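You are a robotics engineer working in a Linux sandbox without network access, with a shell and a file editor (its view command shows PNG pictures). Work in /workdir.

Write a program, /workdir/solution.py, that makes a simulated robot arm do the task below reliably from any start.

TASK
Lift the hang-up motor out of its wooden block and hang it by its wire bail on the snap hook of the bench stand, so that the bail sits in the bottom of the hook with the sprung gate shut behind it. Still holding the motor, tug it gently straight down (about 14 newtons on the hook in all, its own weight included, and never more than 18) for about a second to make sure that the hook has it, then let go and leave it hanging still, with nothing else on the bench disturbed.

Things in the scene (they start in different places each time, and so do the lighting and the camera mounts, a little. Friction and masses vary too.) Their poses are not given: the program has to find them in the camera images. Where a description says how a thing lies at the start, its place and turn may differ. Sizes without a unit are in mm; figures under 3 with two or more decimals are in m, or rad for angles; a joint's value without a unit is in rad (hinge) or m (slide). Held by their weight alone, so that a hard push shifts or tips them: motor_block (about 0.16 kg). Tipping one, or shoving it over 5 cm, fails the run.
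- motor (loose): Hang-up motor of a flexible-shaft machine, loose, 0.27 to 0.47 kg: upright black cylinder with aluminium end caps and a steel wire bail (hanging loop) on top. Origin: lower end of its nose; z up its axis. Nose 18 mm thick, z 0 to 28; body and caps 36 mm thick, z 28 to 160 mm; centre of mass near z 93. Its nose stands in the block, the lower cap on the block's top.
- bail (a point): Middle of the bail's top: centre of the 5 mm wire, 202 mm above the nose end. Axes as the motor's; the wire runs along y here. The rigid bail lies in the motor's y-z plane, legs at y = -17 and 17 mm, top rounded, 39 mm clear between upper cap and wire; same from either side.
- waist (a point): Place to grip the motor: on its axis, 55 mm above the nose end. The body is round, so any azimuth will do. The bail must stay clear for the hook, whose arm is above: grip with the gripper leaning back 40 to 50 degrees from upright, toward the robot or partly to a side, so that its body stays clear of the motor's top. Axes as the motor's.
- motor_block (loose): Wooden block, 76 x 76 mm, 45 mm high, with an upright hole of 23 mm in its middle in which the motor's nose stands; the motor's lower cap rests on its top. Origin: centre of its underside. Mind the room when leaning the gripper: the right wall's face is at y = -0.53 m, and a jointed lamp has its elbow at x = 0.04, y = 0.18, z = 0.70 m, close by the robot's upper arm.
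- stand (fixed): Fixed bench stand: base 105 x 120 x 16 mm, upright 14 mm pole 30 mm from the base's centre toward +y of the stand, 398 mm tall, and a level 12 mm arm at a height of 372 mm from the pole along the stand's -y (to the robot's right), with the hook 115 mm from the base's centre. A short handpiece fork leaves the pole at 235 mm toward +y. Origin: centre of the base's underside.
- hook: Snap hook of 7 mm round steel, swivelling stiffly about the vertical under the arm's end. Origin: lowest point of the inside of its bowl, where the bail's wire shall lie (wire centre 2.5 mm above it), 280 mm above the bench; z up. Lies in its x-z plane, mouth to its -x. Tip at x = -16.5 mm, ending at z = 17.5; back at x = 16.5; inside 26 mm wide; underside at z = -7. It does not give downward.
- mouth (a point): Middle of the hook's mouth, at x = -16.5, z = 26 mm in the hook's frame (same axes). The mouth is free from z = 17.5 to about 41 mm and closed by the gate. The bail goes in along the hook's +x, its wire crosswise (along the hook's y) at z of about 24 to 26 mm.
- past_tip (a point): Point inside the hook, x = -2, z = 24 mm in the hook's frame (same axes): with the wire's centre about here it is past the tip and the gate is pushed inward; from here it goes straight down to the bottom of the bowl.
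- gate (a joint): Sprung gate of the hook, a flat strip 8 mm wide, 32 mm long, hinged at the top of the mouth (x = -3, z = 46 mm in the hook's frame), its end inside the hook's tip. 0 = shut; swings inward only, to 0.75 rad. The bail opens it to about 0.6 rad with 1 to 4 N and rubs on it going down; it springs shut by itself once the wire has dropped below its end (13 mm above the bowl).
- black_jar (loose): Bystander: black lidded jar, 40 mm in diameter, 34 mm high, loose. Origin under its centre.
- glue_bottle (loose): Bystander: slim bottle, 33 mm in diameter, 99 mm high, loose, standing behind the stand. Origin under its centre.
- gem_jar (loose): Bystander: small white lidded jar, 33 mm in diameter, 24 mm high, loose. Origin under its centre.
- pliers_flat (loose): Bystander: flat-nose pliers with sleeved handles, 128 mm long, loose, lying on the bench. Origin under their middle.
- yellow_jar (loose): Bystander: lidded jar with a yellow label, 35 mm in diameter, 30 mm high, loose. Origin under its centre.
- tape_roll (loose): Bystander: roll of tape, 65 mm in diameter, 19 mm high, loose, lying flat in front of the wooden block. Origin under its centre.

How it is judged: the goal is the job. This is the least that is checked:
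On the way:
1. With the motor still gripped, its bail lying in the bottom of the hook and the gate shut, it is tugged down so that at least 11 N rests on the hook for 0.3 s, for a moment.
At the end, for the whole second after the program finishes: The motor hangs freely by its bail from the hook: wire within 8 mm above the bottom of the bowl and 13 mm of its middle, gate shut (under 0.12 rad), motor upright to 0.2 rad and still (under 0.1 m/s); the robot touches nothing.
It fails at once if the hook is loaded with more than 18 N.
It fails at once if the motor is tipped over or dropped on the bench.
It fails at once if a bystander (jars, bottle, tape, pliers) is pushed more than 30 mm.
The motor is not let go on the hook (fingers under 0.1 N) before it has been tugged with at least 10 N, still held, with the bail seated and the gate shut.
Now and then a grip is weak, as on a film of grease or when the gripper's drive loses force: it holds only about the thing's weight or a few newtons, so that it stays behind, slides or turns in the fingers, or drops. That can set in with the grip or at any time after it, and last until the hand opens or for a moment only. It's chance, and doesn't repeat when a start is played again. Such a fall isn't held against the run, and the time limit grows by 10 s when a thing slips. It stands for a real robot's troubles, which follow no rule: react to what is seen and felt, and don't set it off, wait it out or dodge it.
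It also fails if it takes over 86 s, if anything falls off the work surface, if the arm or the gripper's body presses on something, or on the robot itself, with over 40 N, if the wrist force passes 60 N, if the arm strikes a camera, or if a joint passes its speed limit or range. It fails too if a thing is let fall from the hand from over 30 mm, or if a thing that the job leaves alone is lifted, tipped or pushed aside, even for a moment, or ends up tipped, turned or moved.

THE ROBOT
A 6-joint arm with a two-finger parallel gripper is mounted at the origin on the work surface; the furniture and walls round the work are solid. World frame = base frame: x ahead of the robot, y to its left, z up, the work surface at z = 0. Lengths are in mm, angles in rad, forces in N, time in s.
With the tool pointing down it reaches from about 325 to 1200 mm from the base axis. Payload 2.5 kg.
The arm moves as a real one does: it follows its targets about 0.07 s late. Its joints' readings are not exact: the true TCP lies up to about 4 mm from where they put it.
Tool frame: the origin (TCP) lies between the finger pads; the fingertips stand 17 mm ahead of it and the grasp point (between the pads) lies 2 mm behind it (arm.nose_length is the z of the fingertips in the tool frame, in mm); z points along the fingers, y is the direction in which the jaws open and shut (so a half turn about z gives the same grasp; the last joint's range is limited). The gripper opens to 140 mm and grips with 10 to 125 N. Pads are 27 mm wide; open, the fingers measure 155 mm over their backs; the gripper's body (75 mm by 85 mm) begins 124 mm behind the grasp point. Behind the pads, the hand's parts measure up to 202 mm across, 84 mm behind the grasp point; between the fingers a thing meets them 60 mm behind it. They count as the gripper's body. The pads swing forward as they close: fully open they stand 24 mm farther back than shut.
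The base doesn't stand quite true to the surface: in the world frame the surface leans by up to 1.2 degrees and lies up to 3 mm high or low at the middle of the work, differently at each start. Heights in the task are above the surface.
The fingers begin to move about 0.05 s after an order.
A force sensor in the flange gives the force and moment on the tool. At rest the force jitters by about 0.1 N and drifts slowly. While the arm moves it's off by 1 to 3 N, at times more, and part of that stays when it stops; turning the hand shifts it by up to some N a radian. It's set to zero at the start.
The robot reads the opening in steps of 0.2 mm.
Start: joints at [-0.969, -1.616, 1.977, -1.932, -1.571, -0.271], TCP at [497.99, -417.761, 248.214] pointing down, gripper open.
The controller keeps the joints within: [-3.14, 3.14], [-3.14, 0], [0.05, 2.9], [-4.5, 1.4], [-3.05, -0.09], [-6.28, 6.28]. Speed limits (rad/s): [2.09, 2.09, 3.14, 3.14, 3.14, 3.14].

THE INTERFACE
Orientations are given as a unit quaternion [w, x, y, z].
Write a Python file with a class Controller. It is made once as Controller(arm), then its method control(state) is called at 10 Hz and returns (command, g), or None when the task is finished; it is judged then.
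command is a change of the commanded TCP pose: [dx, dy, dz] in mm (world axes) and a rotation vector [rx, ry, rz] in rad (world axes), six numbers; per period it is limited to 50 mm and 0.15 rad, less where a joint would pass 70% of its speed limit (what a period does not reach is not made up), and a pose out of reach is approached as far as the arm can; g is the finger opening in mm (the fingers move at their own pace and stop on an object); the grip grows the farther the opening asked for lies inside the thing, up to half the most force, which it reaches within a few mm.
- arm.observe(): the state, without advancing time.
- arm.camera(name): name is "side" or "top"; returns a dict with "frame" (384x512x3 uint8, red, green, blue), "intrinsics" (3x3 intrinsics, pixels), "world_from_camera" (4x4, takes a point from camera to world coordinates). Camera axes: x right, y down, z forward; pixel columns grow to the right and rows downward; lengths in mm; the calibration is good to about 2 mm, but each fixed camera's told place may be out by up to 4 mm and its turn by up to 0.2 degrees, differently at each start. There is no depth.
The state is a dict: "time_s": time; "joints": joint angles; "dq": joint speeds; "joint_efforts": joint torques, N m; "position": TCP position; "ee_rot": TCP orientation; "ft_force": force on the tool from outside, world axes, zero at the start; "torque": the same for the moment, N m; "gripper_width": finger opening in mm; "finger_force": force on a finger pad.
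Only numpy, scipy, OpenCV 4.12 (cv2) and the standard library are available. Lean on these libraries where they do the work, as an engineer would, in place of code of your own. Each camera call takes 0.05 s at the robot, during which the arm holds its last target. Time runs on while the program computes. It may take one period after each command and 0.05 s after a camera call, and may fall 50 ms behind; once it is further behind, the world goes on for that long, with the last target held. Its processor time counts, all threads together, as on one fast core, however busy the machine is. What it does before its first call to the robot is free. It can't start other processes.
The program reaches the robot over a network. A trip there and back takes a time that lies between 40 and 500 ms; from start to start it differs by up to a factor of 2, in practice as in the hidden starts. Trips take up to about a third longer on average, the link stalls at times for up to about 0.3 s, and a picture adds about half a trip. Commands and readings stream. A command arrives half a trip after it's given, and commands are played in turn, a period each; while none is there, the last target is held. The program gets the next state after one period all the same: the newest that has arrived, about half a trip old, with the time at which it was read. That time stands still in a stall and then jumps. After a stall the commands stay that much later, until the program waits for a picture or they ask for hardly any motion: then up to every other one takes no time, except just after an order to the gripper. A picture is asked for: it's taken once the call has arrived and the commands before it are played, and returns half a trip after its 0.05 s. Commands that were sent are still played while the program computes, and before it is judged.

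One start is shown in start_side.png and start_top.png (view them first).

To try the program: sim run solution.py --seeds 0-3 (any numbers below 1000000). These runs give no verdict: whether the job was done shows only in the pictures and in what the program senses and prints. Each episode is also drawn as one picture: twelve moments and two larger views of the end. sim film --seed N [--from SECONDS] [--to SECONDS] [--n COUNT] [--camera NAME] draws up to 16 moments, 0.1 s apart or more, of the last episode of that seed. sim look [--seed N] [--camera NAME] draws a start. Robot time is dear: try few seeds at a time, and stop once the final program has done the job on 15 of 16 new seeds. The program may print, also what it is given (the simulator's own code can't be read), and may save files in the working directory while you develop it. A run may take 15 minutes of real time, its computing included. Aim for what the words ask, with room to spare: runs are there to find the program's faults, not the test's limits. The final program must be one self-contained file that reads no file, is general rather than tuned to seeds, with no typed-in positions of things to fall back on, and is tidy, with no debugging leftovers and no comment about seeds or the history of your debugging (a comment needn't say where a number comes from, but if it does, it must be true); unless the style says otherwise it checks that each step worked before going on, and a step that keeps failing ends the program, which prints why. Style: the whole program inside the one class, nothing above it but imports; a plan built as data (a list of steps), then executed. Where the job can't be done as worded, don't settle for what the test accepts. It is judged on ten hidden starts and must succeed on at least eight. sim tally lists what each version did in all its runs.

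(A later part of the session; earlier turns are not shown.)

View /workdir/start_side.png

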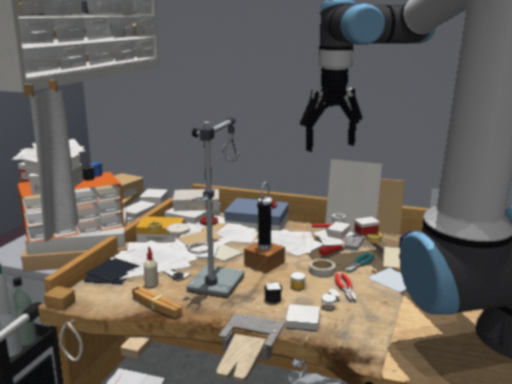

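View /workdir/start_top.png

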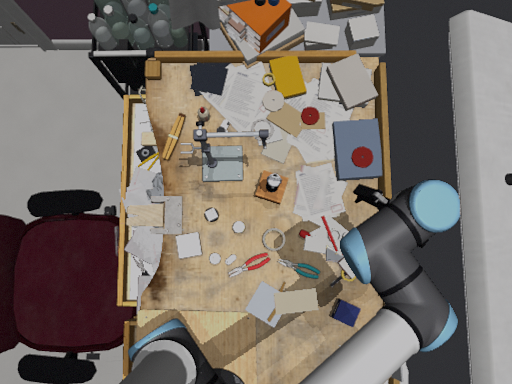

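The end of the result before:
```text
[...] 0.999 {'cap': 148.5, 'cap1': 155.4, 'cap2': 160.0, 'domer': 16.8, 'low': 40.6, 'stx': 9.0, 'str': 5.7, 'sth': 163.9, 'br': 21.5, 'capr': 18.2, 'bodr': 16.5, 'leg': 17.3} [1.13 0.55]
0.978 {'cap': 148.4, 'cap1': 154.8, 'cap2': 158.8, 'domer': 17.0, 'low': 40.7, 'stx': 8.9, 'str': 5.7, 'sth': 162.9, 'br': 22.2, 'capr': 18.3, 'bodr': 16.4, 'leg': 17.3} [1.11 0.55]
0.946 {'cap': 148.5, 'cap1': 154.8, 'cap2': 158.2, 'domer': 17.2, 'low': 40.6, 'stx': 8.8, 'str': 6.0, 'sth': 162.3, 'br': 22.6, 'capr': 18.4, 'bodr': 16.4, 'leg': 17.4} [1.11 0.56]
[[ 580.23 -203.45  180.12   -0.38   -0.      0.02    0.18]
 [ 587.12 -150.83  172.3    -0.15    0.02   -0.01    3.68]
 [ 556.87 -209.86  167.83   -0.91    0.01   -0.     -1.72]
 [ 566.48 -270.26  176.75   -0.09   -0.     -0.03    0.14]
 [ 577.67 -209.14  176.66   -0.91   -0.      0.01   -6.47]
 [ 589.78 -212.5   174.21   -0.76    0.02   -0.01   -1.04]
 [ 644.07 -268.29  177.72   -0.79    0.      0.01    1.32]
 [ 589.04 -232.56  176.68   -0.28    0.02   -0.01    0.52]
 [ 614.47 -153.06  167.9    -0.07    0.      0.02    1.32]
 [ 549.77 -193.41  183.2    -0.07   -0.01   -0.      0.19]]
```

```bash
cd /workdir; cat > kin.py <<'E'
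import numpy as np,pickle
from scipy.optimize import least_squares
from scipy.spatial.transform import Rotation as Rot
np.set_printoptions(precision=2,suppress=True,linewidth=170)
def fk(q):
    T=np.diag([-1.,-1,1,1]);out=[]
    for t,d,a,al in zip(q,[180.7,0,0,174.15,119.85,116.55+226],[0,-612.7,-571.55,0,0,0],[np.pi/2,0,0,np.pi/2,-np.pi/2,0]):
        c,s,ca,sa=np.cos(t),np.sin(t),np.cos(al),np.sin(al)
        T=T@np.array([[c,-s*ca,s*sa,a*c],[s,c*ca,-c*sa,a*s],[0,sa,ca,d],[0,0,0,1]]);out.append(T)
    return out
q0=np.array([-0.969,-1.616,1.977,-1.932,-1.571,-0.271])
def R(a,l): return Rot.from_euler('ZYX',[a,-l,np.pi])
def ik(p,r):
    f=lambda q:np.r_[(fk(q)[-1][:3,3]-p)/300,(Rot.from_matrix(fk(q)[-1][:3,:3])*r.inv()).as_rotvec()]
    return least_squares(f,q0).x
def seg(p,a,b):
    t=np.clip((p-a)@(b-a)/((b-a)@(b-a)),0,1);return np.linalg.norm(a+t*(b-a)-p)
if __name__=='__main__':
  print(fk(q0)[-1].round(2),R(-.7,0).as_matrix())
  for name,p in [('pick',(550,-150,80)),('pick',(550,-270,80)),('pick',(645,-270,80)),('hang',(570,-100,165)),('hang',(600,-170,165)),('hang',(660,-65,165))]:
    print(name,p)
    for a in (-1.2,-.9,-.6,-.3,0,.3,.6,.9):
        q=ik(np.array(p),R(a,np.radians(45)));o=fk(q);n=o[0][:3,2]
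        print('  ',a,q,'lamp %.0f'%seg(np.array([40,180,700]),o[0][:3,3]+176*n,o[1][:3,3]+176*n),'ymin %.0f'%min(t[1,3] for t in o),'w1',o[2][:3,3].round(),'w2',o[3][:3,3].round())
E
python3 kin.py
```

```text
[[  -0.64   -0.77   -0.    498.43]
 [  -0.77    0.64   -0.   -418.25]
 [   0.     -0.     -1.    248.37]
 [   0.      0.      0.      1.  ]] [[ 0.76 -0.64 -0.  ]
 [-0.64 -0.76 -0.  ]
 [ 0.    0.   -1.  ]]
pick (550, -150, 80)
   -1.2 [-0.22 -1.41  2.56 -3.23 -2.2  -0.76] lamp 82 ymin -150 w1 [322. -72. 264.] w2 [360.  98. 264.]
   -0.9 [-0.35 -1.42  2.67 -3.53 -1.95 -1.16] lamp 100 ymin -150 w1 [254. -93. 244.] w2 [314.  71. 244.]
   -0.6 [-0.56 -1.46  2.76 -3.66 -1.6  -1.54] lamp 121 ymin -150 w1 [ 186. -116.  238.] w2 [278.  32. 238.]
   -0.3 [-0.8  -1.52  2.81 -3.58 -1.22 -1.94] lamp 129 ymin -150 w1 [ 131. -135.  243.] w2 [256. -14. 243.]
   0 [-0.99 -1.62  2.8  -3.25 -0.94 -2.39] lamp 113 ymin -158 w1 [ 105. -158.  264.] w2 [250. -62. 264.]
   0.3 [-1.07 -5.56  3.58  0.22 -0.8  -2.87] lamp 540 ymin -405 w1 [ 109. -201.  299.] w2 [ 262. -118.  299.]
   0.6 [-1.08  0.69  3.71 -5.86 -0.79 -3.3 ] lamp 541 ymin -417 w1 [ 140. -264.  335.] w2 [ 294. -182.  335.]
   0.9 [-1.04 -1.56  2.41 -2.07 -0.85  2.64] lamp 149 ymin -340 w1 [ 192. -330.  363.] w2 [ 343. -242.  363.]
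pick (550, -270, 80)
   -1.2 [-0.48 -1.37  2.56 -3.41 -2.06 -1.02] lamp 151 ymin -270 w1 [ 297. -154.  250.] w2 [377.  -0. 250.]
   -0.9 [-0.64 -1.39  2.65 -3.6  -1.75 -1.38] lamp 167 ymin -270 w1 [ 226. -168.  239.] w2 [330. -29. 239.]
   -0.6 [-0.85 -1.43  2.72 -3.63 -1.4  -1.75] lamp 182 ymin -270 w1 [ 163. -184.  239.] w2 [293. -69. 239.]
   -0.3 [-1.04 -1.49  2.73 -3.45 -1.07 -2.14] lamp 184 ymin -270 w1 [ 120. -204.  251.] w2 [ 270. -115.  251.]
   0 [-1.16 -1.55  2.67 -3.08 -0.87 -2.59] lamp 173 ymin -270 w1 [ 104. -238.  278.] w2 [ 263. -168.  278.]
   0.3 [-1.2  -1.57  2.56 -2.63 -0.79 -3.04] lamp 172 ymin -342 w1 [ 113. -293.  314.] w2 [ 276. -230.  314.]
   0.6 [-1.19 -1.52  2.41 -2.25 -0.81 -3.45] lamp 193 ymin -407 w1 [ 145. -363.  348.] w2 [ 307. -298.  348.]
   0.9 [-1.15 -1.44  2.25 -1.96 -0.89  2.51] lamp 226 ymin -460 w1 [ 196. -432.  372.] w2 [ 354. -360.  372.]
pick (645, -270, 80)
   -1.2 [-0.4  -1.27  2.39 -3.29 -2.11 -0.94] lamp 184 ymin -270 w1 [ 399. -167.  254.] w2 [466.  -6. 254.]
   -0.9 [-0.52 -1.3   2.48 -3.5  -1.84 -1.29] lamp 193 ymin -270 w1 [ 332. -188.  241.] w2 [418. -37. 241.]
   -0.6 [-0.68 -1.32  2.54 -3.58 -1.52 -1.62] lamp 206 ymin -270 w1 [ 270. -216.  238.] w2 [379. -80. 238.]
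   -0.3 [-0.84 -1.35  2.56 -3.49 -1.2  -1.97] lamp 218 ymin -270 w1 [ 223. -248.  244.] w2 [ 353. -131.  244.]
   0 [-0.96 -1.39  2.53 -3.24 -0.95 -2.36] lamp 221 ymin -285 w1 [ 201. -285.  262.] w2 [ 343. -185.  262.]
   0.3 [-1.02 -1.41  2.44 -2.85 -0.82 -2.8 ] lamp 221 ymin -342 w1 [ 204. -333.  293.] w2 [ 353. -242.  293.]
   0.6 [-1.03 -1.39  2.31 -2.43 -0.79 -3.23] lamp 231 ymin -407 w1 [ 234. -393.  330.] w2 [ 384. -304.  330.]
   0.9 [-1.01 -1.33  2.14 -2.06 -0.84  2.68] lamp 256 ymin -460 w1 [ 286. -456.  360.] w2 [ 434. -363.  360.]
hang (570, -100, 165)
   -1.2 [-0.1  -1.59  2.46 -2.86 -2.25 -0.63] lamp 32 ymin -100 w1 [356. -36. 358.] w2 [374. 137. 358.]
   -0.9 [-0.21 -1.65  2.57 -3.15 -2.04 -1.04] lamp 41 ymin -100 w1 [291. -61. 334.] w2 [326. 109. 334.]
   -0.6 [-0.39 -1.72  2.67 -3.29 -1.72 -1.42] lamp 48 ymin -100 w1 [225. -92. 323.] w2 [291.  69. 323.]
   -0.3 [-0.62 -1.81  2.72 -3.24 -1.35 -1.8 ] lamp 54 ymin -119 w1 [ 166. -119.  325.] w2 [268.  22. 325.]
   0 [-0.83 -1.88  2.72 -3.   -1.02 -2.23] lamp 63 ymin -144 w1 [ 132. -144.  340.] w2 [261. -27. 340.]
   0.3 [-0.95 -1.89  2.65 -2.63 -0.84 -2.7 ] lamp 61 ymin -181 w1 [ 131. -181.  371.] w2 [272. -79. 371.]
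   0.6 [-0.98 -1.83  2.52 -2.26 -0.79 -3.15] lamp 43 ymin -237 w1 [ 159. -235.  408.] w2 [ 303. -137.  408.]
   0.9 [-0.95 -1.72  2.37 -1.95 -0.82  2.75] lamp 60 ymin -296 w1 [ 211. -296.  439.] w2 [ 353. -196.  439.]
hang (600, -170, 165)
   -1.2 [-0.24 -1.53  2.43 -2.98 -2.19 -0.78] lamp 24 ymin -170 w1 [370. -89. 348.] w2 [411.  80. 348.]
   -0.9 [-0.35 -1.59  2.53 -3.22 -1.95 -1.16] lamp 18 ymin -170 w1 [ 304. -112.  329.] w2 [364.  51. 329.]
   -0.6 [-0.53 -1.65  2.61 -3.32 -1.62 -1.52] lamp 14 ymin -170 w1 [ 239. -140.  323.] w2 [327.  10. 323.]
   -0.3 [-0.73 -1.72  2.65 -3.24 -1.27 -1.89] lamp 22 ymin -170 w1 [ 186. -168.  327.] w2 [303. -39. 327.]
   0 [-0.9  -1.75  2.63 -3.   -0.98 -2.3 ] lamp 38 ymin -199 w1 [ 158. -199.  344.] w2 [294. -90. 344.]
   0.3 [-0.99 -1.75  2.55 -2.64 -0.82 -2.75] lamp 54 ymin -242 w1 [ 160. -241.  375.] w2 [ 305. -145.  375.]
   0.6 [-1.01 -1.7   2.42 -2.26 -0.79 -3.19] lamp 80 ymin -307 w1 [ 189. -299.  412.] w2 [ 336. -206.  412.]
   0.9 [-0.98 -1.6   2.26 -1.93 -0.83  2.71] lamp 121 ymin -361 w1 [ 241. -361.  442.] w2 [ 386. -264.  442.]
hang (660, -65, 165)
   -1.2 [-0.02 -1.45  2.29 -2.78 -2.28 -0.53] lamp 28 ymin -65 w1 [456. -11. 364.] w2 [460. 163. 364.]
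   -0.9 [-0.1  -1.49  2.41 -3.09 -2.1  -0.94] lamp 20 ymin -65 w1 [394. -39. 339.] w2 [412. 134. 339.]
   -0.6 [-0.23 -1.55  2.5  -3.28 -1.83 -1.3 ] lamp 17 ymin -78 w1 [335. -78. 326.] w2 [375.  92. 326.]
   -0.3 [-0.4  -1.6   2.57 -3.32 -1.5  -1.64] lamp 19 ymin -120 w1 [ 282. -120.  323.] w2 [350.  40. 323.]
   0 [-0.58 -1.64  2.58 -3.21 -1.17 -2.  ] lamp 28 ymin -160 w1 [ 246. -160.  330.] w2 [341. -15. 330.]
   0.3 [-0.71 -1.66  2.54 -2.94 -0.93 -2.41] lamp 41 ymin -201 w1 [ 235. -201.  351.] w2 [348. -68. 351.]
   0.6 [-0.77 -1.65  2.44 -2.57 -0.81 -2.86] lamp 60 ymin -246 w1 [ 255. -246.  383.] w2 [ 376. -120.  383.]
   0.9 [-0.77 -1.59  2.3  -2.18 -0.79  3.  ] lamp 91 ymin -296 w1 [ 302. -296.  420.] w2 [ 424. -171.  420.]
```

```bash
cd /workdir; sim film --seed 0 --n 2; ls -la pics; cat > kin2.py <<'E'
from kin import *
import kin
def ik2(p,r,q):
    f=lambda q:np.r_[(fk(q)[-1][:3,3]-p)/300,(Rot.from_matrix(fk(q)[-1][:3,:3])*r.inv()).as_rotvec()]
    return least_squares(f,q,x_scale=.1,method='lm').x
for lean in (41,45):
  for name,p in [('pick',(550,-150,80)),('pick',(550,-270,80)),('pick',(645,-270,80)),('lift',(550,-150,130)),('hang',(580,-105,165)),('hang',(600,-170,165)),('hang',(650,-65,165)),('hang',(640,-115,165))]:
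    q=np.array([-.8,-1.5,2.6,-3.3,-1.2,-2.]);L=[];W=[]
    for a in np.arange(-.6,1.9,.2):
        q=ik2(np.array(p),R(a,np.radians(lean)),q);o=fk(q);n=o[0][:3,2]
        L.append(seg(np.array([40,180,700]),o[0][:3,3]+176*n,o[1][:3,3]+176*n));W.append(min(t[1,3] for t in o)+530)
    print(lean,name,p,'\n  lamp',np.round(L),'\n  wall',np.round(W))
print(np.arange(-.6,1.9,.2))
E
python3 kin2.py
```

```text
picture: /workdir/pics/part_0_0.png
total 492
drwxr-xr-x 2 agent agent   4096 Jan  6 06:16 .
drwxr-xr-x 4 agent agent   4096 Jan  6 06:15 ..
-rw-r--r-- 1 agent agent 240765 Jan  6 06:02 look_1.png
-rw-r--r-- 1 agent agent 252693 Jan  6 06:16 part_0_0.png
41 pick (550, -150, 80) 
  lamp [ 82.  86.  85.  81.  81.  87. 101. 122. 146. 169. 191. 210. 224.] 
  wall [380. 380. 380. 363. 335. 292. 253. 219. 190. 158. 133. 116. 109.]
41 pick (550, -270, 80) 
  lamp [148. 151. 151. 150. 154. 163. 180. 200. 222. 242. 261. 275. 287.] 
  wall [260. 260. 260. 260. 215. 172. 133.  99.  71.  51.  32.  15.   8.]
41 pick (645, -270, 80) 
  lamp [184. 190. 196. 199. 203. 208. 219. 234. 253. 273. 291. 307. 319.] 
  wall [260. 260. 260. 240. 211. 172. 133.  99.  67.  36.  13.  -2.  -8.]
41 lift (550, -150, 130) 
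  lamp [  9.  18.  31.  42.  47.  50.  60.  81. 108. 135. 160. 181. 198.] 
  wall [380. 380. 380. 363. 335. 292. 253. 219. 190. 158. 133. 116. 109.]
41 hang (580, -105, 165) 
  lamp [ 54.  57.  59.  59.  55.  45.  36.  44.  70.  99. 127. 152. 172.] 
  wall [425. 408. 391. 372. 350. 322. 288. 252. 217. 186. 163. 147. 140.]
41 hang (600, -170, 165) 
  lamp [  4.  10.  19.  29.  39.  51.  70.  95. 123. 151. 177. 199. 217.] 
  wall [360. 360. 347. 326. 300. 269. 233. 196. 160. 129. 105.  90.  83.]
41 hang (650, -65, 165) 
  lamp [ 12.  10.   5.   3.  13.  25.  41.  62.  87. 115. 143. 168. 190.] 
  wall [446. 420. 395. 370. 345. 319. 290. 259. 229. 202. 181. 167. 162.]
41 hang (640, -115, 165) 
  lamp [  7.   5.   9.  18.  30.  43.  60.  83. 110. 137. 164. 188. 208.] 
  wall [412. 389. 366. 343. 318. 290. 259. 226. 194. 165. 143. 128. 123.]
45 pick (550, -150, 80) 
  lamp [121. 129. 126. 113. 102. 103. 116. 137. 162. 187. 209. 229. 244.] 
  wall [380. 380. 380. 372. 332. 286. 243. 206. 176. 143. 116.  98.  90.]
45 pick (550, -270, 80) 
  lamp [182. 185. 181. 173. 170. 177. 193. 214. 237. 259. 278. 293. 304.] 
  wall [260. 260. 260. 260. 212. 166. 123.  86.  56.  34.  14.  -4. -11.]
45 pick (645, -270, 80) 
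  lamp [206. 215. 220. 221. 220. 222. 231. 246. 266. 286. 305. 322. 335.] 
  wall [260. 260. 260. 245. 212. 166. 123.  86.  55.  21.  -5. -21. -27.]
45 lift (550, -150, 130) 
  lamp [ 18.  21.  31.  43.  52.  58.  71.  94. 123. 152. 178. 201. 218.] 
  wall [380. 380. 380. 372. 332. 286. 243. 206. 176. 143. 116.  98.  90.]
45 hang (580, -105, 165) 
  lamp [ 36.  38.  42.  48.  49.  45.  41.  55.  83. 115. 145. 170. 191.] 
  wall [425. 414. 396. 378. 355. 324. 287. 247. 207. 173. 147. 129. 122.]
45 hang (600, -170, 165) 
  lamp [ 14.  18.  27.  38.  48.  61.  80. 106. 136. 166. 193. 217. 235.] 
  wall [360. 360. 352. 331. 305. 266. 223. 186. 149. 115.  89.  72.  65.]
45 hang (650, -65, 165) 
  lamp [ 11.  11.  13.  19.  28.  38.  52.  72.  99. 128. 158. 184. 207.] 
  wall [453. 425. 398. 372. 346. 319. 288. 254. 220. 189. 166. 151. 145.]
45 hang (640, -115, 165) 
  lamp [ 21.  22.  26.  34.  44.  55.  71.  93. 122. 151. 180. 205. 226.] 
  wall [415. 394. 370. 346. 321. 291. 257. 220. 184. 152. 127. 111. 105.]
[-0.6 -0.4 -0.2  0.   0.2  0.4  0.6  0.8  1.   1.2  1.4  1.6  1.8]
```

View /workdir/pics/part_0_0.png

```bash
cd /workdir; python3 -c "
import cv2,numpy as np
a=cv2.imread('start_top.png');b=cv2.imread('start_side.png')
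cv2.imwrite('v0.png',cv2.resize(np.hstack([a,b]),None,fx=1.95,fy=1.95,interpolation=cv2.INTER_CUBIC))"
```

View /workdir/v0.png

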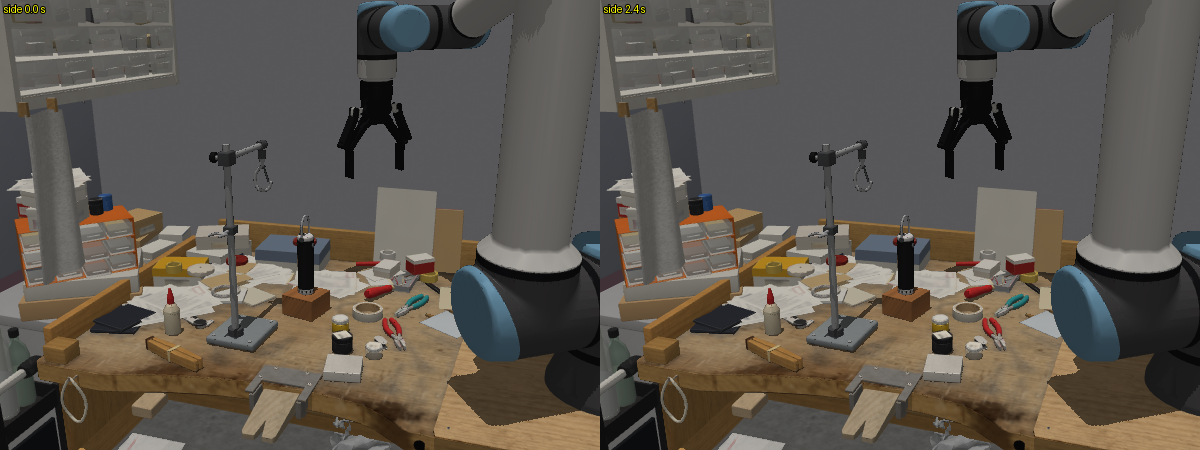

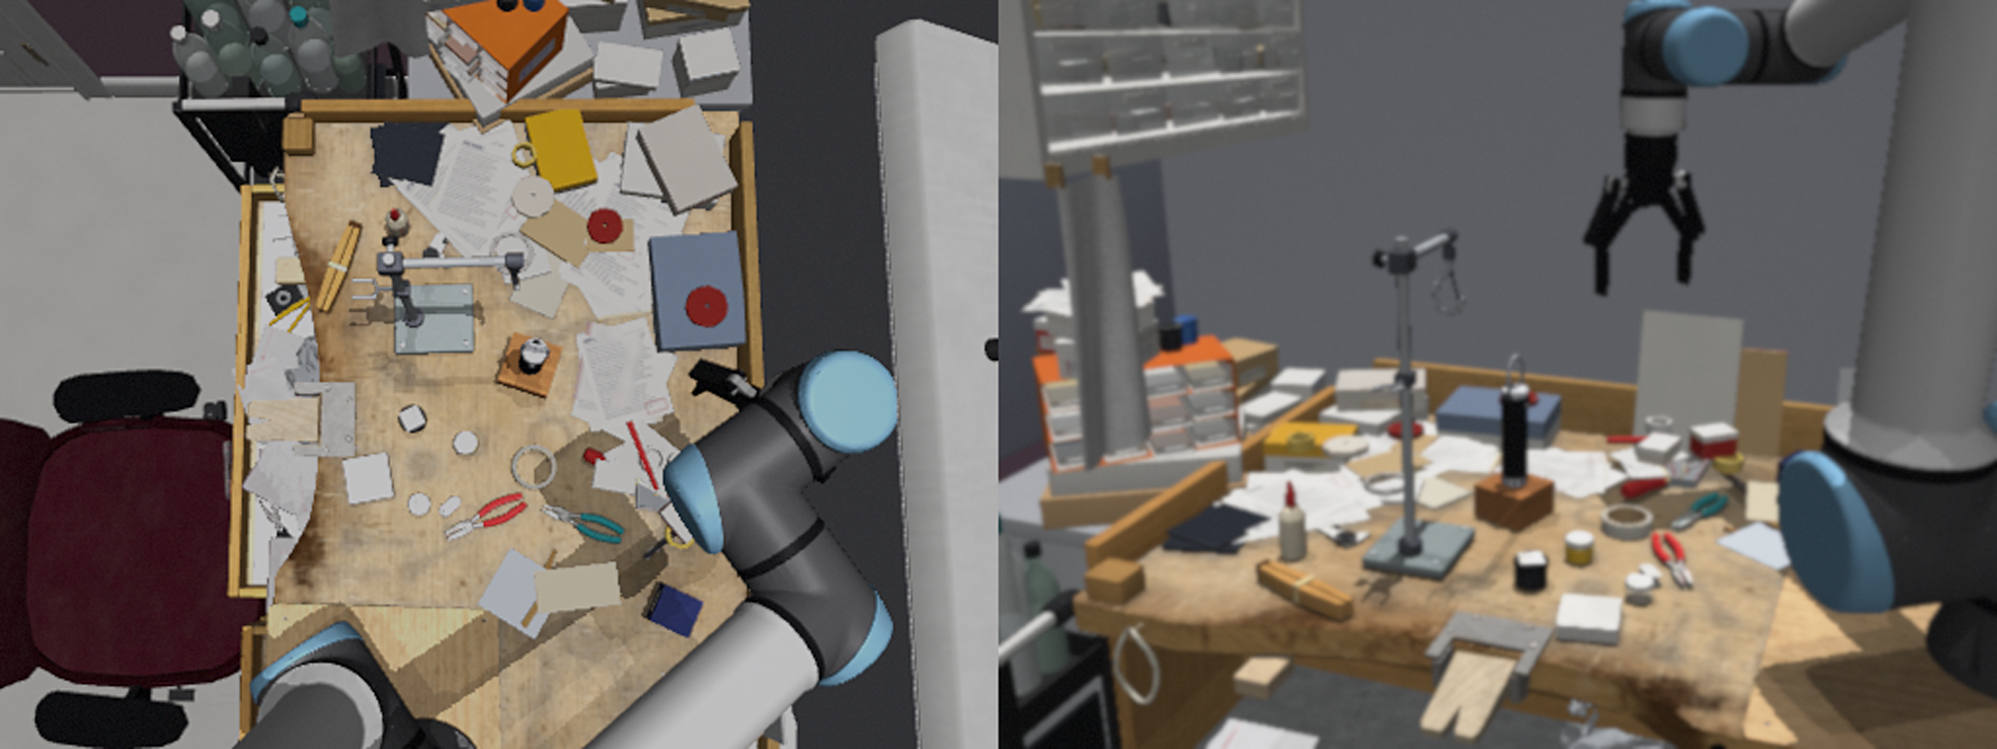

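```bash
cd /workdir; cat > solution.py <<'E'
import cv2
import numpy as np
from scipy.optimize import approx_fprime, least_squares
from scipy.spatial.transform import Rotation as Rot


class Controller:
    """Hangs the motor on the snap hook, tugs it and lets go. Units: mm, rad, N, s."""

    class Trouble(Exception):
        """A step's check failed; `resume` names the step to go on with (None: give up)."""

        def __init__(self, why, resume=None):
            super().__init__(why)
            self.resume = resume

    PERIOD = 0.1
    UP = np.array([0.0, 0.0, 1.0])

    # Heights along the motor, from the end of its nose.
    CAP, BAIL, GRIP = 160.0, 202.0, 62.0
    LIFT, OPEN, SHUT = 42.0, 80.0, 20.0
    # Places of the bail's wire in the hook's frame.
    BEFORE_MOUTH = np.array([-36.0, 0.0, 25.0])
    PAST_TIP = np.array([-3.0, 0.0, 24.5])
    BELOW_GATE = np.array([0.0, 0.0, 7.0])
    SEAT = np.array([0.0, 0.0, 2.5])
    LAMP, WALL_Y = np.array([40.0, 180.0, 700.0]), -530.0

    # Pictures: blur (px) and noise (grey levels) per camera, rays per pixel side,
    # brightness and two colour differences from RGB, expected sizes of the shading terms.
    BLUR = {"side": 1.05, "top": 0.55}
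    NOISE = {"side": 5.0, "top": 10.0}
    SUB = 3
    CHANNELS = np.array([[1 / 3, 1 / 3, 1 / 3], [0.4, 0, -0.4], [-0.25, 0.5, -0.25]], np.float32)
    SHADING = np.array([300.0, 50, 50, 30, 20, 20, 20, 20])

    def __init__(self, arm):
        self.arm = arm
        self.state = arm.observe()
        self.pos = np.array(self.state["position"], float)
        self.rot = self.measured_rot()
        self.grip = self.OPEN
        self.plan = [
            ("find hook", self.find_hook),
            ("find motor", self.find_motor),
            ("grasp", self.grasp),
            ("lift", self.lift),
            ("carry", self.carry),
            ("aim", self.aim),
            ("thread", self.thread),
            ("seat", self.seat),
        ]
        self.run = self.execute()

    def control(self, state):
        self.state = state
        return next(self.run, None)

    def execute(self):
        names = [name for name, _ in self.plan]
        failures = dict.fromkeys(names, 0)
        index = 0
        while index < len(self.plan):
            name, step = self.plan[index]
            try:
                yield from step()
                index += 1
            except self.Trouble as trouble:
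                failures[name] += 1
                print(f"{self.state['time_s']:.1f} s, {name}: {trouble}")
                if trouble.resume is None or failures[name] >= 3:
                    print(f"Giving up at step '{name}'.")
                    return
                index = names.index(trouble.resume)
        print("The motor hangs on the hook.")

    # ------------------------------------------------------------------ steps

    def find_hook(self):
        yield from self.hold(1)
        cams = self.pictures()
        x, y, yaw = self.search_stand(cams)
        self.hook, misfit = self.fit(cams, self.hook_parts, [x, y, 280, yaw, 0, 0, 0, yaw],
                                     [15, 15, 10, 0.4, 0.01, 0.01, 8, 0.1], (3, 2, 1, 1))
        self.cams = cams

    def find_motor(self):
        cams = self.cams
        x, y, _ = self.search_motor(cams)
        spread = [15, 15, 10, 0.5, 0.02, 0.02, 4]
        pose = [x, y, self.hook[2] - 103, 0, 0, 0, self.hook[6]]
        pose, _ = self.fit(cams, self.motor_parts, pose, spread, (3, 2))
        pose = self.best_yaw(cams, pose)
        self.motor, misfit = self.fit(cams, self.motor_parts, pose, spread, (2, 1))
        yield from self.hold(1)

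    def grasp(self):
        waist = self.point(self.motor, [0, 0, self.GRIP - self.CAP])
        self.route = self.choose_route(waist)
        self.grip = self.OPEN
        for key, speed in (("away", 250), ("near", 250), ("grasp", 80)):
            yield from self.move(*self.hand(self.route[key]), speed)
        yield from self.settle()
        for self.grip in np.linspace(60, 34, 14):
            yield from self.hold(1)
        self.grip = self.SHUT
        yield from self.hold(12)
        self.remember(self.motor)

    def lift(self):
        yield from self.move(self.pos + self.LIFT * self.UP, self.rot, 50)
        yield from self.settle()
        self.remember(self.see_motor([6, 6, 10, 0.2, 0.03, 0.03, 2], (3, 2, 1)))

    def carry(self):
        self.hang_rot = self.hand(self.route["hang"])[1]
        goal = self.tcp_for(self.BEFORE_MOUTH, self.hang_rot)
        yield from self.move(np.r_[goal[:2], self.pos[2]], self.hang_rot, 130)
        yield from self.move(goal, self.hang_rot, 80)

    def aim(self):
        for _ in range(2):
            yield from self.settle()
            self.remember(self.see_motor([6, 6, 6, 0.2, 0.03, 0.03, 1], (2, 1, 1)))
            yield from self.move(self.tcp_for(self.BEFORE_MOUTH, self.rot), self.rot, 30)

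    def thread(self):
        yield from self.settle()
        yield from self.move(self.tcp_for(self.PAST_TIP, self.rot), self.rot, 8)
        yield from self.hold(10)
        yield from self.move(self.tcp_for(self.BELOW_GATE, self.rot), self.rot, 8)
        yield from self.hold(10)

    def seat(self):
        free = self.force()
        for _ in range(150):
            if self.force()[2] - free[2] > 11:
                break
            yield self.command(self.pos - (0.04 if self.force()[2] - free[2] > 1 else 0.08) * self.UP, self.rot)
        yield from self.hold(20)
        self.see_motor([6, 6, 6, 0.2, 0.03, 0.03, 1], (2, 1, 1))
        for _ in range(60):
            if self.force()[2] - free[2] < 5:
                break
            yield self.command(self.pos + 0.04 * self.UP, self.rot)
        yield from self.hold(8)
        for self.grip in np.linspace(34, 70, 14):
            yield from self.hold(1)
        yield from self.hold(8)
        yield from self.move(self.pos - 60 * self.rot.apply(self.UP) * [1, 1, 0], self.rot, 80)
        yield from self.hold(10)

    # ------------------------------------------------------------------ motion

    def measured_rot(self):
        return Rot.from_quat(self.state["ee_rot"], scalar_first=True)

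    def force(self):
        return np.array(self.state["ft_force"], float)

    def command(self, pos, rot):
        change = np.r_[pos - self.pos, (rot * self.rot.inv()).as_rotvec()]
        self.pos, self.rot = pos, rot
        return change, float(self.grip)

    def hold(self, periods):
        for _ in range(periods):
            yield self.command(self.pos, self.rot)

    def move(self, pos, rot, speed):
        start, start_rot = self.pos, self.rot
        turn = (rot * start_rot.inv()).as_rotvec()
        duration = max(np.linalg.norm(pos - start) / speed, np.linalg.norm(turn) / 0.6, 0.4)
        for t in np.linspace(0, np.pi, int(duration / self.PERIOD) + 2)[1:]:
            s = (1 - np.cos(t)) / 2
            yield self.command(start + s * (pos - start), Rot.from_rotvec(s * turn) * start_rot)

    def settle(self):
        for _ in range(25):
            if np.linalg.norm(self.state["position"] - self.pos) < 0.5 and np.abs(self.state["dq"]).max() < 0.01:
                return
            yield from self.hold(1)

    @staticmethod
    def hand(waypoint):
        """TCP position and orientation of a waypoint (x, y, z, azimuth, lean)."""
        w = np.asarray(waypoint)
        return w[..., :3], Rot.from_euler("ZYX", np.stack([w[..., 3], -w[..., 4], 0 * w[..., 3] + np.pi], -1))

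    def room(self, tcp, tool):
        """Least room (mm) that the UR10e's links leave to the lamp, the wall and the arm's own shoulder."""
        wrist3 = tcp - 342.5 * tool
        pan = np.arctan2(wrist3[:, 1], wrist3[:, 0]) - np.arcsin(
            np.minimum(174.15 / np.hypot(wrist3[:, 0], wrist3[:, 1]), 1))
        ahead = np.stack([np.cos(pan), np.sin(pan), 0 * pan], 1)
        left = np.cross(self.UP, ahead)
        link = np.cross(tool, left)
        wrist1 = wrist3 - 119.85 * link / np.linalg.norm(link, axis=1, keepdims=True) - 174.15 * left
        out, up = (wrist1 * ahead).sum(1), wrist1[:, 2] - 180.7
        span = np.hypot(out, up)
        rise = np.arctan2(up, out) + np.arccos(np.clip((612.7**2 + span**2 - 571.55**2) / (2 * 612.7 * span), -1, 1))
        upper_arm = np.cos(rise)[:, None] * ahead + np.sin(rise)[:, None] * self.UP
        lamp = np.linalg.norm(np.cross(self.LAMP - 180.7 * self.UP - 176 * left, upper_arm), axis=1) - 75
        wall = np.minimum(wrist1[:, 1] - 20 * left[:, 1], wrist3[:, 1]) - self.WALL_Y - 55
        self.dbg = lamp.min(), wall.min(), span.min() - 210
        return min(lamp.min(), wall.min(), span.min() - 210)

    def choose_route(self, waist):
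        """The azimuth, lean and bail skew that leave the arm most room all along the job."""
        turn = (self.hook[3] - self.motor[3] + np.pi / 2) % np.pi - np.pi / 2
        before, inside = (self.point(self.hook, q) - (self.BAIL - self.GRIP) * self.UP
                          for q in (self.BEFORE_MOUTH, self.PAST_TIP))
        tool = self.rot.apply(self.UP)
        best = None
        for lean in np.radians([41, 45, 49]):
            for skew in (0, -0.2, 0.2):
                for azimuth in np.arange(-0.3, 1.5, 0.1):
                    back = -np.array([np.cos(azimuth), np.sin(azimuth), 0])
                    hang = azimuth + turn + skew
                    near = waist + 65 * back + 25 * self.UP
                    route = {
                        "away": np.r_[near[:2] + 25 * back[:2], 200, azimuth, 0.1],
                        "near": np.r_[near, azimuth, 0.5],
                        "grasp": np.r_[waist, azimuth, lean],
                        "lift": np.r_[waist + self.LIFT * self.UP, azimuth, lean],
                        "under": np.r_[before[:2], waist[2] + self.LIFT, hang, lean],
                        "hang": np.r_[before, hang, lean],
                        "inside": np.r_[inside, hang, lean],
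                    }
                    corners = np.array(list(route.values()))
                    tcp, rot = self.hand(np.linspace(corners[:-1], corners[1:], 5).reshape(-1, 5))
                    room = self.room(tcp, rot.apply(self.UP))
                    score = min(room, 45) - 50 * abs(skew) - 20 * abs(lean - np.pi / 4) - 15 * max(hang - 1.2, 0)
                    if best is None or score > best[0]:
                        best = score, room, route, (azimuth, hang, lean, skew, *self.dbg)
        self.best = best
        return best[2]

    # ------------------------------------------------------------------ the motor in the hand

    def remember(self, motor):
        """Store where the motor sits in the hand, from its pose as the cameras see it now."""
        self.motor = motor
        self.held_pos = self.rot.inv().apply(motor[:3] - self.pos)
        self.held_rot = self.rot.inv() * self.turn(motor)

    def expected_motor(self):
        rot = self.rot * self.held_rot
        axis, front = rot.apply([self.UP, [1, 0, 0]])
        return np.r_[self.pos + self.rot.apply(self.held_pos), np.arctan2(front[1], front[0]),
                     -axis[1], axis[0], self.hook[6]]

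    def see_motor(self, spread, margins):
        pose, misfit = self.fit(self.pictures(), self.motor_parts, self.expected_motor(), spread, margins)
        return pose

    def tcp_for(self, place, rot):
        """TCP position that puts the bail's wire at a place given in the hook's frame."""
        bail = self.held_pos + self.held_rot.apply((self.BAIL - self.CAP) * self.UP)
        return self.point(self.hook, place) - rot.apply(bail)

    # ------------------------------------------------------------------ vision
    # A pose is (x, y, z, yaw, tilt about x, tilt about y, gap); gap is how far the two
    # cameras disagree along x. The hook's pose has the stand's yaw as an eighth number.
    # A part is (end, end, radius, material, whether its ends are round).

    @staticmethod
    def wire(points, radius, material):
        return [(a, b, radius, material, True) for a, b in zip(points[:-1], points[1:])]

    def motor_parts(self, pose):
        """The motor as it looks, with the origin in the middle of its upper cap's top."""
        bow = [(0, 17.2 * np.cos(a), 21 + 21 * np.sin(a)) for a in np.linspace(0, np.pi, 7)]
        return self.wire([(0, 17.2, -4), *bow, (0, -17.2, -4)], 2.5, "steel") + [
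            ((9, 0, -2), (9, 0, 3), 5.5, "black", False),
            ((0, 0, -5), (0, 0, -1), 17, "lid", False),
            ((0, 0, -11.5), (0, 0, -5), 18.2, "cap", False),
            ((0, 0, -119.5), (0, 0, -11.5), 16.5, "black", False),
            ((0, 0, -132), (0, 0, -119.5), 18, "cap", False),
        ]

    def hook_parts(self, pose):
        """The hook with its gate, its swivel and the end of the stand's arm."""
        bowl = [(16.8 * np.cos(a), 0, 13 + 16.8 * np.sin(a)) for a in np.linspace(np.pi, 2 * np.pi, 7)]
        arm = np.array([np.sin(pose[3] - pose[7]), np.cos(pose[3] - pose[7]), 0])
        top = 92 * self.UP
        hook = self.wire([(-16.5, 0, 14), *bowl, (16.8, 0, 25), (1, 0, 50), (0, 0, 64)], 3.0, "steel")
        gate = [((-3.8, y, 46), (-12.2, y, 16.4), 1.7, "gate", True) for y in (-2.5, 0, 2.5)]
        return hook + gate + [
            ((0, 0, 63.8), (0, 0, 82.5), 7.9, "dark", False),
            ((0, 0, 82.5), top, 3.5, "dark", False),
            (top - 10.8 * arm, top + 10.8 * arm, 8.5, "dark", False),
            (top, top + 100 * arm, 6, "steel", False),
        ]

    def pictures(self):
        cams = {name: self.arm.camera(name) for name in ("side", "top")}
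        self.state = self.arm.observe()
        return cams

    @staticmethod
    def turn(pose):
        return Rot.from_rotvec([pose[4], pose[5], 0]) * Rot.from_rotvec([0, 0, pose[3]])

    def point(self, pose, local):
        return pose[:3] + self.turn(pose).apply(local)

    @staticmethod
    def project(cam, points):
        frame = cam["world_from_camera"]
        q = (points - frame[:3, 3]) @ frame[:3, :3] @ cam["intrinsics"].T
        return q[..., :2] / q[..., 2:]

    def ends(self, model, pose, name):
        """World positions of the ends of a model's parts, as the named camera has them."""
        ends = np.array([part[:2] for part in model(pose)], float) @ self.turn(pose).as_matrix().T + pose[:3]
        ends[..., 0] += pose[6] * (0.5 if name == "top" else -0.5)
        return ends

    def search(self, cams, contrasts, yaws):
        """The place on the bench where the pictures best show the given contrasts.

        A contrast (a, b, kind) says that point b is brighter (kind 0) or more orange (kind 1) than point a.
        """
        corner, pitch, size = np.array([350.0, -480.0, 0.0]), 4.0, (150, 170)
        scores = np.zeros((len(yaws), *size[::-1]))
        for name, cam in cams.items():
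            r, g, b = np.log(cam["frame"] + 20.0).astype(np.float32).transpose(2, 0, 1)
            orange = np.exp(-((r - g - 0.4) / 0.13) ** 2 - ((g - b - 0.42) / 0.25) ** 2)
            tones = [cv2.GaussianBlur(2 * tone, (0, 0), 1.2) for tone in (np.maximum(r, g), orange)]
            matrix = cam["intrinsics"] @ np.linalg.inv(cam["world_from_camera"])[:3]

            def sample(offset, kind):
                plane = np.column_stack([pitch * matrix[:, :2], matrix @ np.r_[corner + offset, 1]])
                return cv2.warpPerspective(tones[kind], plane, size, borderMode=cv2.BORDER_REPLICATE,
                                           flags=cv2.INTER_LINEAR | cv2.WARP_INVERSE_MAP)

            for score, yaw in zip(scores, yaws):
                turn = Rot.from_rotvec(yaw * self.UP).as_matrix()
                shown = np.mean([np.tanh(sample(turn @ b, kind) - sample(turn @ a, kind))
                                 for a, b, kind in contrasts[name]], axis=0)
                score += cv2.GaussianBlur(cv2.dilate(shown, np.ones((3, 3))), (0, 0), 1)
        k, row, column = np.unravel_index(scores.argmax(), scores.shape)
        return corner[0] + pitch * column, corner[1] + pitch * row, yaws[k]

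    def search_motor(self, cams):
        """A black bar with a bright cap, standing on an orange block."""
        ring = [np.array([np.cos(a), np.sin(a), 0]) for a in np.arange(8) * np.pi / 4]
        cap = 177 * self.UP
        side = [((0, 0, z), (x, 0, z), 0) for z in (75, 100, 125, 150) for x in (-27, 27)]
        side += [((0, 0, 150), cap, 0)] * 3 + [((0, 0, 80), (0, 0, 25), 0)]
        side += [((0, 0, 100), 30 * q + 40 * self.UP, 1) for q in ring[:5]]
        top = [(cap + 26 * q, cap, 0) for q in ring] + [(cap, 30 * q + 45 * self.UP, 1) for q in ring]
        return self.search(cams, {"side": side, "top": top}, [0.0])

    def search_stand(self, cams):
        """A bright arm between a dark sleeve (over the hook, the origin here) and a dark clamp with a knob."""
        sleeve, clamp, knob, pole_top = (0, 0, 372), (0, 145, 370), (36, 145, 372), (0, 145, 400)
        top = [(sleeve, q) for q in ((18, 0, 372), (0, -20, 372), (-18, 15, 372), (0, 25, 372), (0, 40, 372))]
        top += [((0, 130, 385), (0, 115, 372)), ((-10, 145, 385), pole_top), ((0, 156, 385), pole_top),
                (knob, (36, 167, 372)), (knob, (36, 123, 372)), ((0, 145, 235), (0, 100, 372))]
        side = [(clamp, q) for q in (pole_top, (22, 145, 345), (-22, 145, 345))]
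        side += [((0, 0, 352), (x, 0, 345)) for x in (-18, 18)] + [(knob, (36, 145, z)) for z in (350, 395)]
        contrasts = {"side": [(*pair, 0) for pair in side], "top": [(*pair, 0) for pair in top]}
        return self.search(cams, contrasts, np.arange(-0.6, 0.61, 0.06))

    def view(self, name, cam, model, poses, margin):
        """The patch of a picture round a model, the model drawn at each pose, and a guess at what is behind it."""
        spots = np.concatenate([self.project(cam, self.ends(model, p, name)).reshape(-1, 2) for p in poses])
        size = np.array(cam["frame"].shape[1::-1])
        low = np.clip(spots.min(0) - 15, 0, size - 8).astype(int)
        high = np.clip(spots.max(0) + 16, low + 8, size).astype(int)
        u, v = np.meshgrid(*[(np.arange(a * self.SUB, b * self.SUB) + 0.5) / self.SUB - 0.5
                             for a, b in zip(low, high)])
        rays = np.dstack([u, v, np.ones_like(u)]) @ (
            cam["world_from_camera"][:3, :3] @ np.linalg.inv(cam["intrinsics"])).T
        patch = np.ascontiguousarray(cam["frame"][low[1]:high[1], low[0]:high[0]])
        image = patch @ self.CHANNELS.T
        view = {"name": name, "cam": cam, "low": low, "rays": rays / np.linalg.norm(rays, axis=2, keepdims=True)}
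        view["drawn"] = [self.draw(view, model, p) for p in poses]
        cover = np.max([self.cover(layers) for layers in view["drawn"]], axis=0)
        hole = cv2.dilate((cover > 0.1).astype(np.uint8),
                          cv2.getStructuringElement(cv2.MORPH_ELLIPSE, (2 * margin + 1,) * 2))
        behind = cv2.inpaint(patch, hole, 2, cv2.INPAINT_NS) @ self.CHANNELS.T
        # Pixels next to clutter count for less, since the guess behind them is poor.
        known = np.repeat(1 - hole[..., None], 3, axis=2).astype(np.float32)
        count, total, squares = (cv2.GaussianBlur(known * image**n, (0, 0), 2.5) + 1e-6 for n in range(3))
        clutter = np.maximum(squares / count - (total / count) ** 2, 0)
        weight = (self.NOISE[name] ** 2 + 0.5 * clutter * (1 - cover[..., None]) ** 2) ** -0.5
        used = hole > 0
        view.update(used=used, image=image[used], behind=behind[used], weight=weight[used])
        return view

    def draw(self, view, model, pose):
        """Ray-cast a model into layers, one per material and shading term, whose weighted sum is its picture."""
        cam, parts, ends = view["cam"], model(pose), self.ends(model, pose, view["name"])
        spots = (self.project(cam, ends) - view["low"] + 0.5) * self.SUB
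        shape = view["rays"].shape[:2]
        depth, normal, label = np.full(shape, np.inf), np.zeros((*shape, 3)), np.full(shape, -1)
        materials = sorted({part[3] for part in parts})
        for (_, _, radius, material, rounded), (a, b), spot in zip(
                parts, ends - cam["world_from_camera"][:3, 3], spots):
            pad = 1.2 * radius * self.SUB * cam["intrinsics"][0, 0] / np.linalg.norm(a) + 1
            low, high = np.maximum([spot.min(0) - pad, spot.max(0) + pad + 1], 0).astype(int)
            box = np.s_[low[1]:high[1], low[0]:high[0]]
            rays, length = view["rays"][box], np.linalg.norm(b - a)
            axis = (b - a) / length
            along, toward, start = rays @ axis + 1e-12, rays @ a, a @ axis
            across = 1 - along**2 + 1e-12
            if rounded:
                s = np.clip((toward * along - start) / across, 0, length)
                middle = toward + s * along
                inside = radius**2 - (a @ a + 2 * s * start + s * s - middle**2)
                distance, hit = middle - np.sqrt(np.abs(inside)), inside > 0
                on_end = np.zeros_like(hit)
            else:
                middle = (toward - along * start) / across
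                inside = middle**2 - (a @ a - start**2 - radius**2) / across
                half, faces = np.sqrt(np.abs(inside)), (start / along, (start + length) / along)
                distance = np.maximum(middle - half, np.minimum(*faces))
                hit = (inside > 0) & (distance < np.minimum(middle + half, np.maximum(*faces)))
                on_end = distance > middle - half
            hit &= distance < depth[box]
            outward = distance[hit, None] * rays[hit] - a
            outward -= np.clip(outward @ axis, 0, length)[:, None] * axis
            outward /= np.linalg.norm(outward, axis=1, keepdims=True) + 1e-9
            outward[on_end[hit]] = -np.sign(start) * axis
            depth[box][hit], normal[box][hit], label[box][hit] = distance[hit], outward, materials.index(material)
        rows, columns = np.nonzero(label >= 0)
        x, y, z = (normal[rows, columns] @ cam["world_from_camera"][:3, :3] + [0, 0, 0.7]).T
        terms = np.stack([np.ones_like(x), x, y, z, x * y, x * x - y * y, x * z, y * z], 1) * self.SHADING
        height, width, count = shape[0] // self.SUB, shape[1] // self.SUB, len(self.SHADING)
        cell = (rows // self.SUB * width + columns // self.SUB) * len(materials) + label[rows, columns]
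        layers = np.bincount((cell[:, None] * count + np.arange(count)).ravel(), terms.ravel() / self.SUB**2,
                             height * width * len(materials) * count)
        return cv2.GaussianBlur(layers.reshape(height, width, -1).astype(np.float32), (5, 5), self.BLUR[view["name"]])

    def cover(self, layers):
        return layers[..., ::len(self.SHADING)].sum(-1) / self.SHADING[0]

    def residual(self, view, layers, soft=2.0):
        """Robust difference between a picture and the drawn model, which is grey and lit as fits best."""
        layers = layers[view["used"]]
        error = (view["image"] - (1 - self.cover(layers))[:, None] * view["behind"]) * view["weight"]
        design, wanted = layers * view["weight"][:, :1], error[:, 0].copy()
        trust = np.ones(len(wanted), np.float32)
        for _ in range(2):
            trusted = design.T * trust
            light = np.linalg.solve(trusted @ design + 3 * np.eye(len(trusted)), trusted @ wanted)
            error[:, 0] = wanted - design @ light
            trust = (1 + (error[:, 0] / soft) ** 2) ** -0.5
        return (error / (1 + (error / soft) ** 2) ** 0.25).ravel()

    @staticmethod
    def shifted(layers, pixels):
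        taps = np.arange(-8, 9) + pixels[:, None]
        kernels = np.sinc(taps) * np.sinc(np.clip(taps / 3, -1, 1))
        kernels = (kernels / (kernels.sum(1, keepdims=True) + 1e-9)).astype(np.float32)
        return cv2.sepFilter2D(layers, -1, *kernels, borderType=cv2.BORDER_CONSTANT)

    def fit(self, cams, model, guess, spread, margins):
        """Refine a pose against both pictures, one pass per margin (px). Returns the pose and its misfit."""
        pose, unit = np.array(guess, float), np.eye(len(guess))
        scale = np.array([1, 1, 1, 0.08, 0.012, 0.012, 1.5, 0.015])[:len(pose)]
        shifts, angles = [0, 1, 2, 6], [3, 4, 5, 7][:len(pose) - 4]
        for margin in margins:
            views = [self.view(name, cam, model, [pose], margin) for name, cam in cams.items()]
            for view in views:
                view["slopes"] = np.stack([
                    (self.draw(view, model, pose + step) - self.draw(view, model, pose - step)) / (2 * step.sum())
                    for step in 2 * (unit * scale)[angles]], -1)
                centres = [self.ends(model, p, view["name"]).mean((0, 1)) for p in (pose, *(pose + unit[shifts]))]
                spots = self.project(view["cam"], np.array(centres))
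                view["flow"] = spots[1:] - spots[0]

            def errors(change):
                found = [2 * (pose + change - guess) / spread]
                for view in views:
                    layers = view["drawn"][0] + view["slopes"] @ change[angles].astype(np.float32)
                    found.append(self.residual(view, self.shifted(layers, change[shifts] @ view["flow"]), 2.0 * margin))
                return np.concatenate(found)

            result = least_squares(errors, 0 * pose, lambda change: approx_fprime(change, errors, 0.1 * scale),
                                   x_scale=4 * scale, max_nfev=6, ftol=2e-3)
            pose = pose + result.x
        return pose, 3 * np.mean(result.fun**2)

    def best_yaw(self, cams, pose):
        """The motor's pose with whichever turn about its axis matches the pictures best."""
        poses = [np.r_[pose[:3], yaw, pose[4:]] for yaw in np.arange(-12, 12) * np.pi / 12]
        views = [self.view(name, cam, self.motor_parts, poses, 1) for name, cam in cams.items()]
        costs = np.sum([[np.sum(self.residual(v, layers) ** 2) for layers in v["drawn"]] for v in views], axis=0)
        return poses[costs.argmin()]
E
cat > wrap.txt <<'E'

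import pickle, os, time
Base = Controller
class Controller(Base):
    def __init__(s, arm):
        s.log=[];s.pics=[];s.fits=[];s.stepname='';s.fn='data/r%03d.pkl'%len([f for f in os.listdir('data') if f[0]=='r']);open(s.fn,'w').close()
        np.set_printoptions(precision=2,suppress=True,linewidth=170)
        print(s.fn)
        super().__init__(arm)
        def named(n,f):
            def g():
                s.stepname=n;s.marks.append('%s %.1f'%(n,s.state['time_s']));yield from f()
            return g
        s.marks=[];s.plan[:]=[(n,named(n,f)) for n,f in s.plan]
    def pictures(s,*a):
        c=super().pictures(*a);s.pics.append((s.state['time_s'],s.stepname,c));return c
    def fit(s,cams,model,guess,spread,margins):
        p,m=super().fit(cams,model,guess,spread,margins)
        s.fits.append((s.stepname,len(s.pics)-1,model.__name__,np.array(guess),p,m))
        return p,m
    def control(s,st):
        r=super().control(st)
        s.log.append((s.stepname,st,s.pos.copy(),s.grip))
        if r is None or len(s.log)%40==0:
            pickle.dump(dict(log=s.log,pics=s.pics,fits=s.fits,route=getattr(s,'route',None)),open(s.fn,'wb'))
        if r is None: print(s.marks)
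        return r
E
cat > t4.py <<'E'
import pickle,time,numpy as np
from solution import Controller as C
from kin import *
c=C.__new__(C);c.rot=R(-.7,0);c.pos=np.array([498,-418,248.])
P=pickle.load(open('P.pkl','rb'))
def go(h,m):
    c.hook=h;c.motor=m;c.choose_route(c.point(m,[0,0,-98]));return c.best
for h,m in P: t=time.time();b=go(h,m);print(h[[0,1,3]],m[[0,1,3]],np.array(b[3]),round(time.time()-t,2))
rng=np.random.default_rng(0);o=[]
for k in range(150):
    h=np.array([rng.uniform(610,715),rng.uniform(-175,-60),280,rng.uniform(-.3,.45),0,0,0,0])
    m=np.array([rng.uniform(540,650),rng.uniform(-280,-145),177,rng.uniform(-1,.1),0,0,0])
    o.append(np.r_[h[[0,1,3]],m[[0,1,3]],go(h,m)[3]])
o=np.array(o);print(o[np.argsort(o[:,-3:].min(1))[:15]]);print(o.max(0))
# check room() against true kinematics
q=ik(np.array([600,-170,165.]),R(.6,np.pi/4));c.room(np.array([[600,-170,165.]]),R(.6,np.pi/4).apply([[0,0,1]]));print(c.dbg)
E
export OMP_NUM_THREADS=1 OPENBLAS_NUM_THREADS=1; python3 t4.py
```

```text
[ 666.08 -109.8     0.29] [ 580.01 -203.36   -0.37] [  1.4    2.06   0.72   0.    15.93  15.69 392.98] 0.06
[ 667.42 -115.92    0.26] [ 587.12 -151.05   -0.13] [  1.4    1.79   0.79   0.   -11.43  26.89 372.44] 0.06
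[ 688.51 -103.91    0.17] [ 556.83 -209.72   -0.91] [  1.4    2.48   0.72   0.     8.48  10.45 377.64] 0.06
[ 613.08 -106.15    0.16] [ 566.2  -270.1    -0.09] [  0.9    1.15   0.79   0.    12.6   16.37 296.91] 0.05
[ 635.97 -168.46    0.2 ] [ 577.64 -209.24   -0.93] [  1.2    2.33   0.72   0.     3.    -1.34 347.97] 0.04
[ 682.65 -119.06    0.08] [ 589.85 -212.68   -0.78] [  1.2    2.06   0.72   0.    11.44  19.36 357.38] 0.04
[710.53 -99.49   0.38] [ 643.81 -268.18   -0.78] [  0.7    1.66   0.72  -0.2   28.43  34.31 301.61] 0.04
[687.2  -66.     0.02] [ 588.96 -232.7    -0.26] [  1.1    1.38   0.79   0.    14.87  17.86 350.68] 0.04
[654.34 -97.95  -0.1 ] [ 614.17 -153.05   -0.08] [  1.4    1.37   0.79   0.     6.04  33.01 371.46] 0.04
[ 623.04 -136.72   -0.01] [ 549.73 -193.21   -0.07] [  1.4    1.46   0.79   0.    -4.61  12.92 378.87] 0.04
[[ 708.78 -134.54    0.02  572.84 -148.21   -0.6     0.3     0.92    0.86    0.    -29.     89.48   47.06]
 [ 642.18 -148.39    0.19  569.12 -163.59   -0.7     0.3     1.19    0.79    0.    -27.55   57.5    70.3 ]
 [ 618.82  -79.25    0.29  566.33 -161.67   -0.94    0.3     1.53    0.79    0.    -26.11   77.35   66.99]
 [ 664.58 -125.93   -0.27  561.34 -152.42   -0.82    0.4     0.95    0.79    0.    -25.88  110.67   80.94]
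 [ 622.8  -166.21    0.1   558.23 -171.03   -0.98    0.1     1.18    0.79    0.    -24.53   50.01   28.16]
 [ 685.41 -129.17    0.07  561.87 -154.52   -0.78    0.3     1.15    0.86    0.    -24.45   56.9    42.41]
 [ 634.06  -95.04    0.22  561.5  -148.8    -0.26    0.2     0.68    0.86    0.    -24.33  188.15   16.42]
 [ 700.03 -171.14    0.25  559.32 -163.47   -0.4     0.3     0.95    0.86    0.    -21.99   56.29   46.34]
 [ 613.61  -61.49    0.31  553.61 -165.52   -0.72    0.2     1.23    0.86    0.    -19.8   113.38   19.97]
 [ 689.07 -124.49    0.14  554.01 -181.97   -0.69    0.3     1.13    0.79    0.    -19.78   75.14   70.69]
 [ 670.9  -153.02    0.43  551.82 -218.97   -0.57    0.1     1.1     0.79    0.    -17.07   57.16   51.34]
 [ 689.58 -116.03    0.4   547.27 -166.42   -0.93    0.2     1.52    0.86    0.    -15.16   14.93   15.51]
 [ 709.1  -160.42    0.35  546.54 -228.6    -0.53    0.1     0.98    0.79    0.    -14.94   65.72   53.51]
 [ 709.76 -171.49   -0.25  543.06 -190.1    -0.76    0.3     0.81    0.79    0.    -14.18   89.83   68.61]
 [ 697.55  -87.12   -0.12  542.69 -191.14   -0.55    0.3     0.73    0.79    0.    -13.99  168.27   69.08]]
[ 714.37  -60.54    0.45  649.44 -146.66    0.09    1.4     2.82    0.86    0.2    36.52  235.14  417.25]
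(np.float64(4.816010525958035), np.float64(165.67869466699085), np.float64(212.0554899709216))
```

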